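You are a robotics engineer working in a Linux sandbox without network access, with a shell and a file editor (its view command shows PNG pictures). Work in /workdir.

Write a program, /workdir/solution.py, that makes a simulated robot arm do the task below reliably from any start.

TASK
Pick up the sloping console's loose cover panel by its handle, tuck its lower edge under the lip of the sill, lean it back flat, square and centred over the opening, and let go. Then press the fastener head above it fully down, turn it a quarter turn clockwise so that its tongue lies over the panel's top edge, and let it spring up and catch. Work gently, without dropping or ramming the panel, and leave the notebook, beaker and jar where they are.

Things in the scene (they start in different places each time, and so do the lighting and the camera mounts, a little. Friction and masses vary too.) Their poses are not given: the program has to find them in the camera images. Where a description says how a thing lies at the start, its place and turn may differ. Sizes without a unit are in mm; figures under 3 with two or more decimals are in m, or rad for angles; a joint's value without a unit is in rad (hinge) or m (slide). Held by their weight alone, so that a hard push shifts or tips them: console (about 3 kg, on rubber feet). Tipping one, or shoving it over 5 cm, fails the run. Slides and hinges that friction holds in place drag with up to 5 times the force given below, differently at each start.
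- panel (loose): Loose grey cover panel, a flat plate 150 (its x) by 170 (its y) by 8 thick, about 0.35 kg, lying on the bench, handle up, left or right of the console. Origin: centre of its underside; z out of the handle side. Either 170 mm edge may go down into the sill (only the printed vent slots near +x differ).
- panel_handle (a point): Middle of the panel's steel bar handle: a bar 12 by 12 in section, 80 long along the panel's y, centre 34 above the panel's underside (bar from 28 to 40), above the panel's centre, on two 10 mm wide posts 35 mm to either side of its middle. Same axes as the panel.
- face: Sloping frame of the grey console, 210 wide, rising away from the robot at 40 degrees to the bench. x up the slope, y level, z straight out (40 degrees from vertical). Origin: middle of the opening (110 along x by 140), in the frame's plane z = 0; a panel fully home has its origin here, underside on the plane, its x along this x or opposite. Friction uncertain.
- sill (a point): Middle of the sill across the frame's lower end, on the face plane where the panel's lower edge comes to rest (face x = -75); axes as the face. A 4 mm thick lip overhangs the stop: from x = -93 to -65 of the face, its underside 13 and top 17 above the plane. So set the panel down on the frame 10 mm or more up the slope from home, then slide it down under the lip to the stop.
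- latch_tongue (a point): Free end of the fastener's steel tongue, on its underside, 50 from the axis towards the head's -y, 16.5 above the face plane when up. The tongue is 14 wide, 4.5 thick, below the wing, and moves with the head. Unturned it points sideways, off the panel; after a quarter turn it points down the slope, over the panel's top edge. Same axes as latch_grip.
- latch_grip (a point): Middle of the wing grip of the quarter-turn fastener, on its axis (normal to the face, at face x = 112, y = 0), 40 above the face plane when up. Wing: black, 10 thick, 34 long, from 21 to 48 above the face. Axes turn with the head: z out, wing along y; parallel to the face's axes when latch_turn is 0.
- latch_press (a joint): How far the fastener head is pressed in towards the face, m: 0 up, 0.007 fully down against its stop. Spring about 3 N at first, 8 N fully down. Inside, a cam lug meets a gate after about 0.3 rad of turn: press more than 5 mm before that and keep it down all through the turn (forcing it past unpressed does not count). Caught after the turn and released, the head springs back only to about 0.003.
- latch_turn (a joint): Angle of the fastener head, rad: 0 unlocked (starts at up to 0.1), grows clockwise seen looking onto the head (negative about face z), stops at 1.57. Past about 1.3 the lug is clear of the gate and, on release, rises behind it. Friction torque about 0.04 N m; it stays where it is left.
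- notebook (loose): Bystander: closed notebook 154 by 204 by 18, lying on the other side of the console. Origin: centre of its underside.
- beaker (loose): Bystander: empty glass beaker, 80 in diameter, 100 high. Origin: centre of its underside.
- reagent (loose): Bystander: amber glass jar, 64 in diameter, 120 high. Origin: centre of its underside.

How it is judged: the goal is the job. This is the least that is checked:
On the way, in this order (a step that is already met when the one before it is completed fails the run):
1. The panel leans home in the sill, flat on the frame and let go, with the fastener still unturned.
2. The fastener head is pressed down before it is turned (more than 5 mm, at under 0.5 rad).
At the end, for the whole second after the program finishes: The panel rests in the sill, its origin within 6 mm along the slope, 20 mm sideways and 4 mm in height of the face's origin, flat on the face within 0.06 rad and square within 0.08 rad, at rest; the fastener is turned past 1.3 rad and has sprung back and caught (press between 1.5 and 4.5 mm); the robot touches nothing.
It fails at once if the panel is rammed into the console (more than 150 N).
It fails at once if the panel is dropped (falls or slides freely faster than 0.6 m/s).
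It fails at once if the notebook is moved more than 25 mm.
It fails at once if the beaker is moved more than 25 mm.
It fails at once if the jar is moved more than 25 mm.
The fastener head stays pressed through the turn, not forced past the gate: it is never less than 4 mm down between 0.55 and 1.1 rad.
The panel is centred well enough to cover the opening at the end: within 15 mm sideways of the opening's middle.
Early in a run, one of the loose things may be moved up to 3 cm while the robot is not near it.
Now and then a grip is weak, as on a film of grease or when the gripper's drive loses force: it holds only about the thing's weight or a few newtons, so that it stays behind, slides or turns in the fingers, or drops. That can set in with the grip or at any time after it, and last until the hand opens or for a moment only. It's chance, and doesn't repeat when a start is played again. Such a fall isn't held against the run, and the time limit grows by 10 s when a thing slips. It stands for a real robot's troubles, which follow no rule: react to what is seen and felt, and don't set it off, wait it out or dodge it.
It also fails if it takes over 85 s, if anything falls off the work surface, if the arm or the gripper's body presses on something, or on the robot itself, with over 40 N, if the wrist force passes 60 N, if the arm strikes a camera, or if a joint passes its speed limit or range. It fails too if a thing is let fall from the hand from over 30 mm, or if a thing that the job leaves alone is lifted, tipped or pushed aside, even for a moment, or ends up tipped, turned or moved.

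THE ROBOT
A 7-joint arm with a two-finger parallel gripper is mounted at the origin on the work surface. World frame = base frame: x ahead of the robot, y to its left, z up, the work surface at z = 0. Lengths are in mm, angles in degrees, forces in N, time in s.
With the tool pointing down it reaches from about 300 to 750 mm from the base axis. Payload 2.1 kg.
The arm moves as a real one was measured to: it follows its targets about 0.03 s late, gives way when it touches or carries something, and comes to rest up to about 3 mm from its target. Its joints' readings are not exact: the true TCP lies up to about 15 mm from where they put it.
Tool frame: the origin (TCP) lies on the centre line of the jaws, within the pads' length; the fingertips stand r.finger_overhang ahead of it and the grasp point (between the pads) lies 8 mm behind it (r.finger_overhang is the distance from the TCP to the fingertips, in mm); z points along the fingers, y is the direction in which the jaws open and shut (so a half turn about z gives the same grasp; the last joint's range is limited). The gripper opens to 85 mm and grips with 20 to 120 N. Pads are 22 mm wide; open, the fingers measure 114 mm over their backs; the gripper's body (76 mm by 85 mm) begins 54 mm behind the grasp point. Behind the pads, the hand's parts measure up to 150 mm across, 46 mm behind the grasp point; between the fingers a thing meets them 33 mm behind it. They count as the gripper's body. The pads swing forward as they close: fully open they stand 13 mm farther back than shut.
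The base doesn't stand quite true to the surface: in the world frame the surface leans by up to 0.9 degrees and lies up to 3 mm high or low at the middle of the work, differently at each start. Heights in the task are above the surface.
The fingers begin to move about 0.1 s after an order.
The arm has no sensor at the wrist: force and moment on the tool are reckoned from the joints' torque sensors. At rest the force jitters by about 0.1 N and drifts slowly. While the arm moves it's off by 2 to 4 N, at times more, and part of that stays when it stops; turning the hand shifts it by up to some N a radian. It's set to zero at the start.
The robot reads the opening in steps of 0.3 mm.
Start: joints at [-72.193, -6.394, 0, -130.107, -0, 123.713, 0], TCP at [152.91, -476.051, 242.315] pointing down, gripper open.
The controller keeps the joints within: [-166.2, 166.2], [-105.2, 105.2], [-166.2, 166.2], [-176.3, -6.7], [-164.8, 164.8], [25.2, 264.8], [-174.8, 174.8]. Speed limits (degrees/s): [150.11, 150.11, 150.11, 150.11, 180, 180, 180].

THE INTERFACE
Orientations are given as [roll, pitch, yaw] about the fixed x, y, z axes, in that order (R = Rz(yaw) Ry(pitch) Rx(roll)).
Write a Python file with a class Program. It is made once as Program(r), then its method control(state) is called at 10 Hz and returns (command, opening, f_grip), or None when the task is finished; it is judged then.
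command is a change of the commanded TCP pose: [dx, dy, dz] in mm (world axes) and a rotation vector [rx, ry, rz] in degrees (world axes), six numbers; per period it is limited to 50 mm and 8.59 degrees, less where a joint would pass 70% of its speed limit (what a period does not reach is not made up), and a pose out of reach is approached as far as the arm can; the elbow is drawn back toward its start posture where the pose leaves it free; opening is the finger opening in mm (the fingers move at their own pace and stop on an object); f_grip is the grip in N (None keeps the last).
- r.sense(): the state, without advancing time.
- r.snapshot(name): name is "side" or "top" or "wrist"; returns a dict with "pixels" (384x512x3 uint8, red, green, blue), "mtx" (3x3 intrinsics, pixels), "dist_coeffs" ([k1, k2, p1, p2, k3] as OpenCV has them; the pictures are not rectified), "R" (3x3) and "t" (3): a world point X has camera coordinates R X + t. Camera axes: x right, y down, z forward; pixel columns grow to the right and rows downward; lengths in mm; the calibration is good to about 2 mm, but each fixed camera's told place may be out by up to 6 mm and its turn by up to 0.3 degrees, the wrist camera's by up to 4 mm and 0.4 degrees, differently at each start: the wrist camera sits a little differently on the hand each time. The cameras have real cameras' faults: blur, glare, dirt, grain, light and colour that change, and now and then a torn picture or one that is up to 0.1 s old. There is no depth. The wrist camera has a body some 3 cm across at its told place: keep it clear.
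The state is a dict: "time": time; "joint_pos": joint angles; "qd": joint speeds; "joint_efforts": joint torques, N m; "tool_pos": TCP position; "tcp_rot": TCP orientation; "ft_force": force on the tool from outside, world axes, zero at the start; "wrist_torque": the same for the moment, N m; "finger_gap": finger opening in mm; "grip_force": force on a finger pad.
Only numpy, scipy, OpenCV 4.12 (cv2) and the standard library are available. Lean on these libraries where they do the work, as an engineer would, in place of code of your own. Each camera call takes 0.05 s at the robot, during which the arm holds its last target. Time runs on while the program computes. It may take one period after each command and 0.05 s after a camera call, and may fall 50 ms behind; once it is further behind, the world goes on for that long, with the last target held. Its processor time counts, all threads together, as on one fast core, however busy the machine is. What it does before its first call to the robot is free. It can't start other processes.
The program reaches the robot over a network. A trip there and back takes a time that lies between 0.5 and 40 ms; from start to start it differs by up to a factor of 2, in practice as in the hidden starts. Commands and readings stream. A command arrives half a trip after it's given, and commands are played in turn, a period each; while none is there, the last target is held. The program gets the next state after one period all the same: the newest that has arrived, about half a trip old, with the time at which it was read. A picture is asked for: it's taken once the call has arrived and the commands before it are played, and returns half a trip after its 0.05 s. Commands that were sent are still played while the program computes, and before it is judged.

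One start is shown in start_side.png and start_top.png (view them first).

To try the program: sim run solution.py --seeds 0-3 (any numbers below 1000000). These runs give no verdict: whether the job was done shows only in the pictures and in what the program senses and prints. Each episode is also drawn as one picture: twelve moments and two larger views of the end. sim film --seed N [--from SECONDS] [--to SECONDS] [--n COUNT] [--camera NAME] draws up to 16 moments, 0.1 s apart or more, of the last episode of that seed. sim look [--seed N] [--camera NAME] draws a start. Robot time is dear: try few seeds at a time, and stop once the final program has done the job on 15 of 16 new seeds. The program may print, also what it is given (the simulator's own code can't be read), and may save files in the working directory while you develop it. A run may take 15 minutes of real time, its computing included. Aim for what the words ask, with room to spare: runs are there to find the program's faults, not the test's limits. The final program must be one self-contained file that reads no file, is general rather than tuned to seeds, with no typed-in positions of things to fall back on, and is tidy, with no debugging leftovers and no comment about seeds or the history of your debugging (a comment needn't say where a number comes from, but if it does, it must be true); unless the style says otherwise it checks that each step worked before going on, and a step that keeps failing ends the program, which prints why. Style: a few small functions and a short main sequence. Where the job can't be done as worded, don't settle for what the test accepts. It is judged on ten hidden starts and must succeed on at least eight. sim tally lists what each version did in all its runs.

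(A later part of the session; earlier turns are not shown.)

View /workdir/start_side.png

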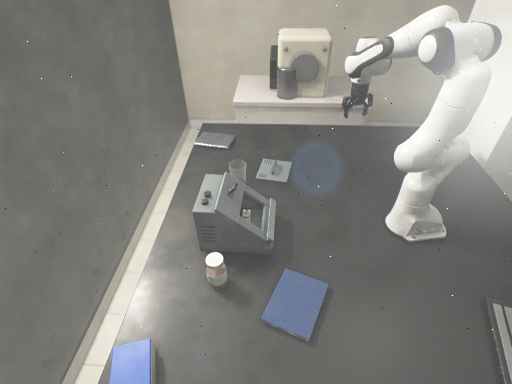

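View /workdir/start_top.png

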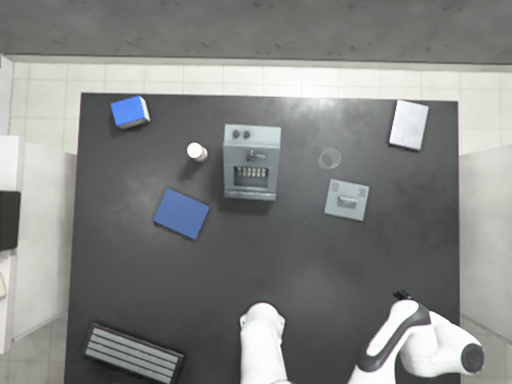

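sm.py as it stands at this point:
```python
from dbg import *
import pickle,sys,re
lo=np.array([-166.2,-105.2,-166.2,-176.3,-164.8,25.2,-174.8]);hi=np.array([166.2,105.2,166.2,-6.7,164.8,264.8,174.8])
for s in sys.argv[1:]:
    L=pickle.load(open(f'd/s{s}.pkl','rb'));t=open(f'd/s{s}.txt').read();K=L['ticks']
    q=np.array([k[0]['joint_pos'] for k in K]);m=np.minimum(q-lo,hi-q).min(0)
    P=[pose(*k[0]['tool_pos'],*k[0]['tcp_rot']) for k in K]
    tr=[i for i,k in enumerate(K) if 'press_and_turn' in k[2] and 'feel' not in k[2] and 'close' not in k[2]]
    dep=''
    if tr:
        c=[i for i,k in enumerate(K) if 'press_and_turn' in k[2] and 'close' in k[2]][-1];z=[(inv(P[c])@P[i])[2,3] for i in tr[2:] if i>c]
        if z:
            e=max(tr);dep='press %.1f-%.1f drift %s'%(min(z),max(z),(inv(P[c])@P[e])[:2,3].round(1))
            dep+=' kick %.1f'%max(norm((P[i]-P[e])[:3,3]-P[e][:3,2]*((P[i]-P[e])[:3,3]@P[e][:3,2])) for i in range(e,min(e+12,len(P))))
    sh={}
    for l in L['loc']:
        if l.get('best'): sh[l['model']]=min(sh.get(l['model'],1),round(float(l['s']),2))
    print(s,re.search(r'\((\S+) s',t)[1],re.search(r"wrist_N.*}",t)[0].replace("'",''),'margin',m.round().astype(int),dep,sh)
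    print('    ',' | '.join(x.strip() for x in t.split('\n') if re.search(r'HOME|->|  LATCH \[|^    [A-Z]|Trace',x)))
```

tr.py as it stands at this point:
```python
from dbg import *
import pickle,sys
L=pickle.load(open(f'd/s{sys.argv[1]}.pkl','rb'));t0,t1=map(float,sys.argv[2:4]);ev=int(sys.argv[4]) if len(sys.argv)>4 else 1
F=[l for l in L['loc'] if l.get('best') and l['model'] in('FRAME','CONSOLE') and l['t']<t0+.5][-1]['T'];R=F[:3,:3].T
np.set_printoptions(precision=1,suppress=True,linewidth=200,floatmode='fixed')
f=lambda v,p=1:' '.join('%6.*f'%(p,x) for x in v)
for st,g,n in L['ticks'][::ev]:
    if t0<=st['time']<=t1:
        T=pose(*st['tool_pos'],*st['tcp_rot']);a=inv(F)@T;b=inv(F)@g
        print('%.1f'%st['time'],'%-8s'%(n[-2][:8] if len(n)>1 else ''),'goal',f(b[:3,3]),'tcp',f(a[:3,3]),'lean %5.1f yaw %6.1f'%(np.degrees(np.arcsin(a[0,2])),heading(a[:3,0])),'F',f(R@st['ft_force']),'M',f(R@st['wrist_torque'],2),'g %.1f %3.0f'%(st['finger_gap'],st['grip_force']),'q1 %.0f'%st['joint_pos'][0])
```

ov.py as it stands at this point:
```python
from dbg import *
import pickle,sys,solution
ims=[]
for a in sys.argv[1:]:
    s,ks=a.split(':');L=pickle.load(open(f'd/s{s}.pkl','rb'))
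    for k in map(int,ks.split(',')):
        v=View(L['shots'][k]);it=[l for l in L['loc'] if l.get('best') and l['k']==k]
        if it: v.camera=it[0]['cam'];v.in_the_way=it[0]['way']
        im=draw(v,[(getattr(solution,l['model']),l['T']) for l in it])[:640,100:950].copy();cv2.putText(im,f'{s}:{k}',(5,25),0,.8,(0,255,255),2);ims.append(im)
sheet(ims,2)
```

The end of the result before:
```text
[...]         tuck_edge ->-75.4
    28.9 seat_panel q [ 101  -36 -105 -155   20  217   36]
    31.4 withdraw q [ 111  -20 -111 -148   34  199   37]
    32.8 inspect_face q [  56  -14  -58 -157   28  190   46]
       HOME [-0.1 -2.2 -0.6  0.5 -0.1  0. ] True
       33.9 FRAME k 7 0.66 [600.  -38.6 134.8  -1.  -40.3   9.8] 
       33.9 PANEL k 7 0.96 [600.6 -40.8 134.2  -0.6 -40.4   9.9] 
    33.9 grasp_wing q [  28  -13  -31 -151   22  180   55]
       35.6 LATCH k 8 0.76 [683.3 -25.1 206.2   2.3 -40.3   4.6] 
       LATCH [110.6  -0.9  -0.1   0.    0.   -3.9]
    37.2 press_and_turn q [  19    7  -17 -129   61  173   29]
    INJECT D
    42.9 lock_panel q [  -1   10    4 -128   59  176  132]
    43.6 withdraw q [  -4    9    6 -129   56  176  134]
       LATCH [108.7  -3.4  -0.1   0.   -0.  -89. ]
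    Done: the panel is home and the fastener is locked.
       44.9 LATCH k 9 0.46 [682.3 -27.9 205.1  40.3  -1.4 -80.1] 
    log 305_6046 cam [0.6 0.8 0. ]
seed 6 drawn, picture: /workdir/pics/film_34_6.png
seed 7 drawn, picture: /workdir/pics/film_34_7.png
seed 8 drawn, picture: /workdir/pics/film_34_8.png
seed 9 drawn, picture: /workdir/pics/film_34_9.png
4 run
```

```bash
cd /workdir; python3 sm.py 6 7 8 9; python3 tr.py 7 35.5 39 2; python3 tr.py 7 17.5 20.5 2;python3 tr.py 9 39 44 2; python3 tr.py 8 21.5 25 2; python3 ov.py 7:13,14,15 9:9 8:2,6
```

View /workdir/m.png

```text
6 57.54 wrist_N: 26.13, joint_speed: 0.75} margin [ 45  69  50  18 122  42  88] press 7.3-7.6 drift [ 0.5 -0.6] kick 1.1 {'CONSOLE': 0.69, 'PANEL': 0.78, 'FRAME': 0.77, 'LATCH': 0.62}
     INJECT A 17.2667 [405.2 239.9  94.6] | Panel: it slipped out of the fingers. | touch_frame ->-0.4 | tuck_edge ->-78.5 | HOME [-0.5 -1.6 -1.4 -0.5  0.   0.2] True | LATCH [110.9  -0.5  -0.1   0.    0.   -0.3] | LATCH [111.6   0.9  -0.1   0.    0.  -88.8] | Done: the panel is home and the fastener is locked.
7 63.97 wrist_N: 20.1, joint_speed: 0.76} margin [74 74 72 23 37 59 27] press 7.3-7.7 drift [ 0.8 -0.1] kick 1.1 {'CONSOLE': 0.56, 'PANEL': 0.72, 'FRAME': 0.7, 'LATCH': 0.49}
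     Panel: the panel slides in the fingers. | INJECT B 35.725 [617.8  62.8 199.7] | touch_frame ->12.1 | The panel's edge stopped 17 mm before the sill. | The panel's edge stopped 18 mm before the sill. | The panel's edge stopped 17 mm before the sill. | Panel: its edge does not go in to the sill. | HOME [ 1.4  1.2 -1.1 -0.   0.3 -0.1] True | LATCH [112.2  -2.   -0.1   0.   -0.    1.8] | LATCH [108.1  -4.9   0.   -0.    0.  -86. ] | Done: the panel is home and the fastener is locked.
8 65.95 wrist_N: 23.68, joint_speed: 0.75} margin [34 68 46 11 18 42 24] press 7.4-7.4 drift [-0.4 -0.1] kick 0.4 {'CONSOLE': 0.68, 'PANEL': 0.47, 'FRAME': 0.8, 'LATCH': 0.56}
     INJECT C 21.1 [567.7  18.7 215.2] | Panel: it slipped out of the fingers. | touch_frame ->-3.6 | tuck_edge ->-80.9 | HOME [-0.9  0.3 -1.5  0.1 -0.  -0.1] True | LATCH [110.3  -1.5  -0.   -0.   -0.   -0.2] | LATCH [108.6   1.3  -0.   -0.   -0.  -90.3] | Done: the panel is home and the fastener is locked.
9 46.41 wrist_N: 22.73, joint_speed: 0.76} margin [55 68 56 13 26 47 31] press 7.2-13.9 drift [0.9 1.3] kick 5.9 {'CONSOLE': 0.6, 'PANEL': 0.92, 'FRAME': 0.66, 'LATCH': 0.46}
     touch_frame ->-0.5 | tuck_edge ->-75.4 | HOME [-0.1 -2.2 -0.6  0.5 -0.1  0. ] True | LATCH [110.6  -0.9  -0.1   0.    0.   -3.9] | INJECT D | LATCH [108.7  -3.4  -0.1   0.   -0.  -89. ] | Done: the panel is home and the fastener is locked.
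35.5 wait     goal   15.3   -1.2   74.2 tcp   15.4   -0.9   75.3 lean  10.0 yaw   89.7 F   -7.3   -2.2   -1.1 M  -0.18   2.57   0.34 g 10.4  81 q1 -16
35.7 follow   goal   15.4   -1.3   74.4 tcp   15.4   -1.3   75.0 lean  10.0 yaw   89.8 F   -7.3   -2.3   -1.0 M  -0.17   2.57   0.32 g 10.4  81 q1 -16
36.2 follow   goal   15.4   -1.5   69.4 tcp   16.1   -1.4   74.9 lean  10.1 yaw   89.7 F   -6.2   -2.3   -0.9 M  -0.21   2.30   0.31 g 19.9   1 q1 -15
36.4 follow   goal   15.4   -2.0   60.1 tcp   14.7   -1.6   69.3 lean  10.0 yaw   89.7 F   -6.9   -1.8   -1.2 M  -0.14   2.30   0.33 g 10.1  70 q1 -15
36.6 follow   goal   15.5   -2.4   52.1 tcp   15.5   -1.6   60.3 lean  10.0 yaw   89.8 F   -9.3   -2.6    4.8 M  -0.20   2.41   0.38 g 9.0  71 q1 -14
36.8 follow   goal   15.5   -2.6   49.0 tcp   15.7   -1.4   54.1 lean  10.0 yaw   89.8 F   -8.4   -2.2    8.6 M  -0.17   1.99   0.26 g 8.7  72 q1 -14
37.0 wait     goal   15.5   -2.6   48.9 tcp   15.9   -1.5   52.1 lean  10.0 yaw   89.8 F   -9.5   -2.3    8.3 M  -0.13   2.25   0.35 g 8.7  74 q1 -14
37.2 follow   goal   15.9   -1.7   51.6 tcp   16.0   -1.5   52.1 lean  10.0 yaw   89.8 F   -9.3   -2.5    7.9 M  -0.18   2.22   0.35 g 8.7  74 q1 -14
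37.4 follow   goal   15.6   -2.2   50.0 tcp   15.9   -1.5   52.0 lean  10.0 yaw   89.8 F   -8.6   -1.9    8.6 M  -0.00   2.11   0.34 g 8.7  74 q1 -14
37.6 follow   goal   15.5   -2.6   48.9 tcp   15.7   -1.8   50.7 lean  10.0 yaw   89.8 F   -9.9   -0.3    9.0 M   0.15   2.09   0.37 g 8.7  74 q1 -14
37.8 wait     goal   15.5   -2.6   48.9 tcp   15.7   -1.9   50.3 lean  10.0 yaw   89.8 F   -9.9   -0.8    8.1 M   0.02   2.03   0.38 g 8.7  74 q1 -14
38.0 feel     goal   15.7   -1.9   47.9 tcp   15.7   -1.9   50.1 lean  10.0 yaw   89.8 F  -10.2   -0.3    8.9 M   0.09   2.07   0.37 g 8.7  74 q1 -14
38.2 feel     goal   15.7   -1.9   45.5 tcp   16.1   -2.2   47.9 lean  10.1 yaw   89.8 F   -9.9   -1.3   13.5 M  -0.06   2.09   0.31 g 8.4  76 q1 -14
38.4 wait     goal   15.7   -1.9   45.5 tcp   16.1   -2.2   47.8 lean  10.1 yaw   89.8 F  -10.3   -1.6   18.0 M  -0.19   1.98   0.27 g 8.4  77 q1 -14
38.6 follow   goal   15.7   -1.9   46.0 tcp   16.1   -2.2   47.8 lean  10.1 yaw   89.8 F  -10.4   -1.9   17.9 M  -0.27   2.01   0.27 g 8.4  77 q1 -14
38.8 follow   goal   15.6   -2.2   49.2 tcp   16.1   -2.2   47.9 lean  10.1 yaw   89.8 F  -10.3   -2.0   16.9 M  -0.31   2.08   0.26 g 8.4  77 q1 -14
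39.0 follow   goal   15.5   -2.5   52.2 tcp   16.1   -2.2   48.0 lean  10.1 yaw   89.8 F   -9.2   -0.3    8.4 M   0.10   2.08   0.32 g 8.4  75 q1 -14
17.6 wait     goal -120.9 -378.5   -8.7 tcp -120.9 -378.5   -8.7 lean -38.2 yaw  117.4 F   -3.3   -3.2    0.8 M  -0.24   0.44   0.52 g 11.2  17 q1 -32
18.1 feel     goal -122.5 -378.4  -10.7 tcp -120.9 -378.4   -8.7 lean -38.2 yaw  117.4 F   -3.3   -3.3    0.9 M  -0.23   0.46   0.53 g 11.2  17 q1 -32
18.3 feel     goal -125.6 -378.4  -14.5 tcp -121.2 -378.3   -8.8 lean -38.2 yaw  117.4 F   -0.7   -3.7    3.1 M  -0.25   0.31   0.56 g 11.2  18 q1 -32
18.5 feel     goal -128.8 -378.4  -18.4 tcp -124.7 -377.7  -12.8 lean -38.3 yaw  117.4 F   -1.1   -2.0    3.9 M  -0.10   0.44   0.36 g 11.2  23 q1 -32
18.7 feel     goal -132.0 -378.4  -22.2 tcp -127.9 -377.5  -16.6 lean -38.2 yaw  117.4 F   -0.0   -3.1    4.7 M  -0.11   0.45   0.46 g 11.5  18 q1 -32
18.9 feel     goal -135.2 -378.3  -26.1 tcp -131.3 -377.1  -20.6 lean -38.2 yaw  117.4 F   -0.4   -3.3    4.0 M  -0.11   0.39   0.50 g 11.5  18 q1 -32
19.1 feel     goal -138.4 -378.3  -30.0 tcp -134.6 -377.1  -24.3 lean -38.2 yaw  117.4 F    0.0   -3.6    2.3 M  -0.16   0.18   0.52 g 11.8  18 q1 -32
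19.3 feel     goal -141.5 -378.3  -33.8 tcp -137.7 -377.1  -28.2 lean -38.2 yaw  117.4 F    0.0   -1.1    2.6 M  -0.02   0.22   0.21 g 11.8  18 q1 -32
19.5 wait     goal -141.5 -378.3  -33.8 tcp -138.2 -377.7  -29.3 lean -38.1 yaw  117.4 F    1.7   -1.9    8.7 M  -0.06   0.76   0.35 g 11.8  15 q1 -32
19.7 relax    goal -140.0 -378.0  -31.7 tcp -138.1 -377.7  -29.3 lean -38.1 yaw  117.4 F    1.1   -1.6    8.7 M  -0.03   0.85   0.31 g 11.8  15 q1 -32
19.9 wait     goal -139.2 -377.9  -30.6 tcp -138.0 -377.8  -29.2 lean -38.1 yaw  117.4 F   -1.2   -2.1    5.1 M  -0.14   0.66   0.40 g 11.8  17 q1 -32
20.1 wait     goal -139.2 -377.9  -30.6 tcp -138.0 -377.8  -29.2 lean -38.1 yaw  117.4 F   -1.4   -2.2    4.6 M  -0.16   0.64   0.40 g 11.8  18 q1 -32
20.3 wait     goal -139.2 -377.9  -30.6 tcp -138.0 -377.5  -29.3 lean -38.1 yaw  117.4 F   -2.5   -2.0    2.1 M  -0.13   0.45   0.37 g 21.3   0 q1 -32
20.5 follow   goal -134.4 -378.0  -24.6 tcp -138.3 -377.6  -29.2 lean -38.2 yaw  117.4 F   -2.4   -2.9    2.7 M  -0.17   0.53   0.47 g 40.0   0 q1 -32
39.0 wait     goal  109.4   -1.0   23.6 tcp  109.8   -1.5   30.0 lean   0.2 yaw  -94.1 F   -5.5    0.8   20.0 M   0.53   2.14   0.03 g 8.7  65 q1 5
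39.2 press_an goal  109.4   -1.0   23.6 tcp  109.8   -1.5   29.9 lean   0.2 yaw  -94.0 F   -5.7    1.2   22.7 M   0.65   2.29  -0.02 g 8.7  65 q1 4
39.4 press_an goal  109.4   -1.0   23.0 tcp  110.4   -1.6   28.1 lean   0.2 yaw  -98.9 F   -1.3    0.0    8.1 M  -0.04   0.25   0.20 g 16.8   2 q1 3
39.6 press_an goal  109.4   -1.0   21.9 tcp  110.5   -2.5   24.8 lean   0.2 yaw -104.9 F   -2.2   -1.9    7.4 M  -0.02   0.85   0.02 g 17.1   3 q1 3
39.8 press_an goal  109.4   -1.0   20.9 tcp  110.2   -3.0   24.7 lean   0.2 yaw -110.9 F   -4.3   -3.5    9.0 M  -0.18   0.92   0.03 g 17.1   4 q1 3
40.0 press_an goal  109.4   -1.0   19.8 tcp  109.6   -3.2   23.9 lean   0.1 yaw -116.9 F   -3.1   -2.7    8.6 M  -0.29   0.93   0.08 g 17.1   6 q1 2
40.2 press_an goal  109.4   -1.0   19.3 tcp  109.6   -3.2   23.6 lean   0.1 yaw -122.9 F   -4.7   -2.2   12.9 M  -0.12   1.20   0.07 g 17.1   7 q1 2
40.4 press_an goal  109.4   -1.0   18.8 tcp  109.5   -3.2   23.6 lean   0.1 yaw -128.9 F   -4.8   -2.8   14.5 M  -0.08   1.49  -0.03 g 17.1   8 q1 2
40.6 press_an goal  109.3   -1.0   18.6 tcp  109.4   -3.1   23.5 lean   0.1 yaw -134.9 F   -5.2   -3.0   15.6 M  -0.04   1.65  -0.08 g 17.1   9 q1 2
40.8 press_an goal  109.1   -1.0   18.3 tcp  109.3   -3.1   23.5 lean   0.1 yaw -140.9 F   -7.0   -1.7   15.8 M  -0.04   1.73   0.01 g 17.1   9 q1 1
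41.0 press_an goal  108.8   -1.0   18.3 tcp  109.1   -3.0   23.4 lean   0.1 yaw -146.9 F   -7.1   -2.7   17.2 M   0.02   1.66  -0.12 g 17.1   9 q1 1
41.2 press_an goal  108.5   -1.0   18.2 tcp  109.0   -2.9   23.4 lean   0.1 yaw -152.9 F   -8.1   -2.2   16.7 M   0.06   1.74  -0.16 g 17.1   9 q1 1
41.4 press_an goal  108.1   -1.0   18.2 tcp  108.9   -2.9   23.4 lean   0.1 yaw -158.9 F   -7.5   -1.8   18.0 M   0.08   1.67  -0.15 g 17.1  10 q1 1
41.6 press_an goal  107.9   -1.0   18.2 tcp  108.8   -2.8   23.3 lean   0.1 yaw -164.9 F   -8.0   -1.9   17.5 M   0.17   1.71  -0.23 g 17.1  10 q1 1
41.8 press_an goal  107.6   -1.0   18.2 tcp  108.7   -2.7   23.3 lean   0.1 yaw -170.9 F   -6.5   -0.8   18.6 M   0.15   1.68  -0.11 g 17.1  10 q1 0
42.0 press_an goal  107.2   -1.0   18.2 tcp  108.6   -2.6   23.3 lean   0.1 yaw -176.9 F   -8.3   -1.2   19.8 M   0.19   1.55  -0.29 g 17.1  10 q1 0
42.2 press_an goal  106.9   -1.0   18.2 tcp  108.5   -2.5   23.3 lean   0.1 yaw  177.2 F   -7.0   -0.0   20.0 M   0.20   1.55  -0.17 g 17.1  10 q1 0
42.4 press_an goal  106.5   -1.0   18.2 tcp  108.4   -2.4   23.3 lean   0.1 yaw  171.2 F   -8.3   -0.6   21.2 M   0.14   1.36  -0.35 g 17.1  10 q1 -0
42.6 press_an goal  106.2   -1.0   18.2 tcp  108.4   -2.2   23.3 lean   0.1 yaw  165.2 F   -8.1   -0.6   19.8 M   0.27   1.38  -0.38 g 17.1  10 q1 -0
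42.8 wait     goal  106.2   -1.0   18.2 tcp  108.3   -2.2   23.3 lean   0.2 yaw  163.3 F   -7.1    0.2   17.8 M   0.21   1.37  -0.28 g 17.1  10 q1 -1
43.0 wait     goal  106.2   -1.0   18.2 tcp  108.4   -2.2   23.3 lean   0.2 yaw  163.3 F   -6.9    0.0   18.3 M   0.28   1.44  -0.24 g 17.1  10 q1 -2
43.2 relax    goal  107.5   -1.7   21.3 tcp  108.4   -2.3   23.4 lean   0.1 yaw  163.3 F   -7.2    0.5   14.9 M   0.37   1.46  -0.27 g 17.1   9 q1 -2
43.4 wait     goal  108.2   -2.1   22.8 tcp  108.5   -2.4   23.8 lean  -0.0 yaw  163.4 F   -7.2    0.9    8.1 M   0.22   1.36  -0.26 g 17.1   7 q1 -3
43.6 wait     goal  108.2   -2.1   22.8 tcp  108.5   -2.4   23.9 lean  -0.1 yaw  163.3 F   -7.7    0.1    6.2 M   0.36   1.38  -0.35 g 17.1   6 q1 -4
43.8 wait     goal  108.2   -2.1   22.8 tcp  107.7   -6.0   24.4 lean  -0.1 yaw  163.2 F   -8.9   -4.3    6.9 M  -1.23   1.76  -0.32 g 27.7   3 q1 -4
21.6 wait     goal   16.9    1.2   74.9 tcp   13.0    2.5   89.9 lean   6.4 yaw  -90.4 F   -3.8    1.2   -2.2 M  -0.12   1.07   0.30 g 22.1   0 q1 96
21.8 wait     goal   16.9    1.2   74.9 tcp   13.1    2.1   89.9 lean   6.4 yaw  -90.4 F   -2.1    2.0   -1.6 M  -0.07   1.04   0.24 g 0.3   0 q1 96
22.0 wait     goal   16.9    1.2   74.9 tcp   13.1    2.2   89.8 lean   6.4 yaw  -90.4 F   -2.5    1.4   -1.1 M  -0.05   1.00   0.23 g 0.0   0 q1 96
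22.2 wait     goal   16.9    1.2   74.9 tcp   13.1    2.3   89.8 lean   6.4 yaw  -90.4 F   -2.7    0.9   -0.4 M   0.01   0.97   0.22 g 9.5   0 q1 96
22.4 follow   goal   16.6    1.2   76.8 tcp   13.1    2.3   89.8 lean   6.4 yaw  -90.4 F   -2.8    1.3   -0.7 M  -0.02   0.99   0.25 g 38.9   0 q1 96
22.6 follow   goal   13.9    1.4   91.6 tcp   14.7    3.2   93.6 lean   6.7 yaw  -90.4 F   -0.8    1.2   -3.6 M  -0.17   1.08   0.12 g 40.0   0 q1 92
22.8 follow   goal   10.3    1.6  111.8 tcp   10.5    1.5  109.7 lean   6.6 yaw  -90.5 F   -1.4    0.5   -2.5 M  -0.18   1.10   0.11 g 40.0   0 q1 75
23.0 follow   goal    7.1    1.8  129.5 tcp    7.2    2.4  129.9 lean   6.6 yaw  -90.5 F   -2.4    2.5   -2.3 M  -0.15   1.08   0.27 g 40.0   0 q1 57
23.2 follow   goal    4.9    2.0  141.5 tcp    4.2    2.6  146.9 lean   6.6 yaw  -90.5 F   -1.1    1.6   -4.6 M  -0.32   1.21   0.12 g 40.0   0 q1 45
23.4 follow   goal    4.5    2.0  143.7 tcp    2.1    2.8  157.6 lean   6.6 yaw  -90.4 F   -3.2    2.4   -3.3 M  -0.24   1.13   0.32 g 40.0   0 q1 39
23.6 wait     goal    4.5    2.0  143.7 tcp    1.5    3.0  158.9 lean   6.6 yaw  -90.4 F   -2.4    1.1   -3.3 M  -0.21   1.11   0.21 g 40.0   0 q1 37
23.8 follow   goal    1.9    2.9  157.7 tcp    1.6    3.0  159.0 lean   6.6 yaw  -90.4 F   -2.7    1.6   -2.6 M  -0.17   1.08   0.25 g 40.0   0 q1 37
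24.0 follow   goal    3.2    2.5  150.6 tcp    2.5    2.7  157.8 lean   7.0 yaw  -90.3 F   -3.3    0.2   -2.0 M  -0.15   1.05   0.25 g 40.0   0 q1 39
24.2 follow   goal    4.4    2.0  144.2 tcp    2.9    2.6  149.5 lean   8.8 yaw  -90.2 F   -4.1    2.9   -0.7 M   0.00   1.03   0.40 g 40.0   0 q1 46
24.4 wait     goal    4.5    2.0  143.7 tcp    3.6    2.2  143.9 lean  10.1 yaw  -90.2 F   -3.5    1.4   -2.6 M  -0.13   1.11   0.27 g 40.0   0 q1 51
24.6 wait     goal    4.5    2.0  143.7 tcp    4.0    2.5  143.8 lean  10.2 yaw  -90.2 F   -1.3    1.3   -1.3 M  -0.05   1.08   0.12 g 40.0   0 q1 51
24.8 follow   goal    6.2    2.0  143.2 tcp    4.4    2.0  144.1 lean  10.2 yaw  -90.2 F   -2.3    1.3   -1.7 M  -0.09   1.08   0.21 g 40.0   0 q1 50
25.0 follow   goal   19.8    1.4  136.8 tcp    5.6    2.6  142.5 lean   9.5 yaw  -90.1 F   -2.1    1.6   -2.0 M  -0.13   1.21   0.11 g 49.6   0 q1 49
```

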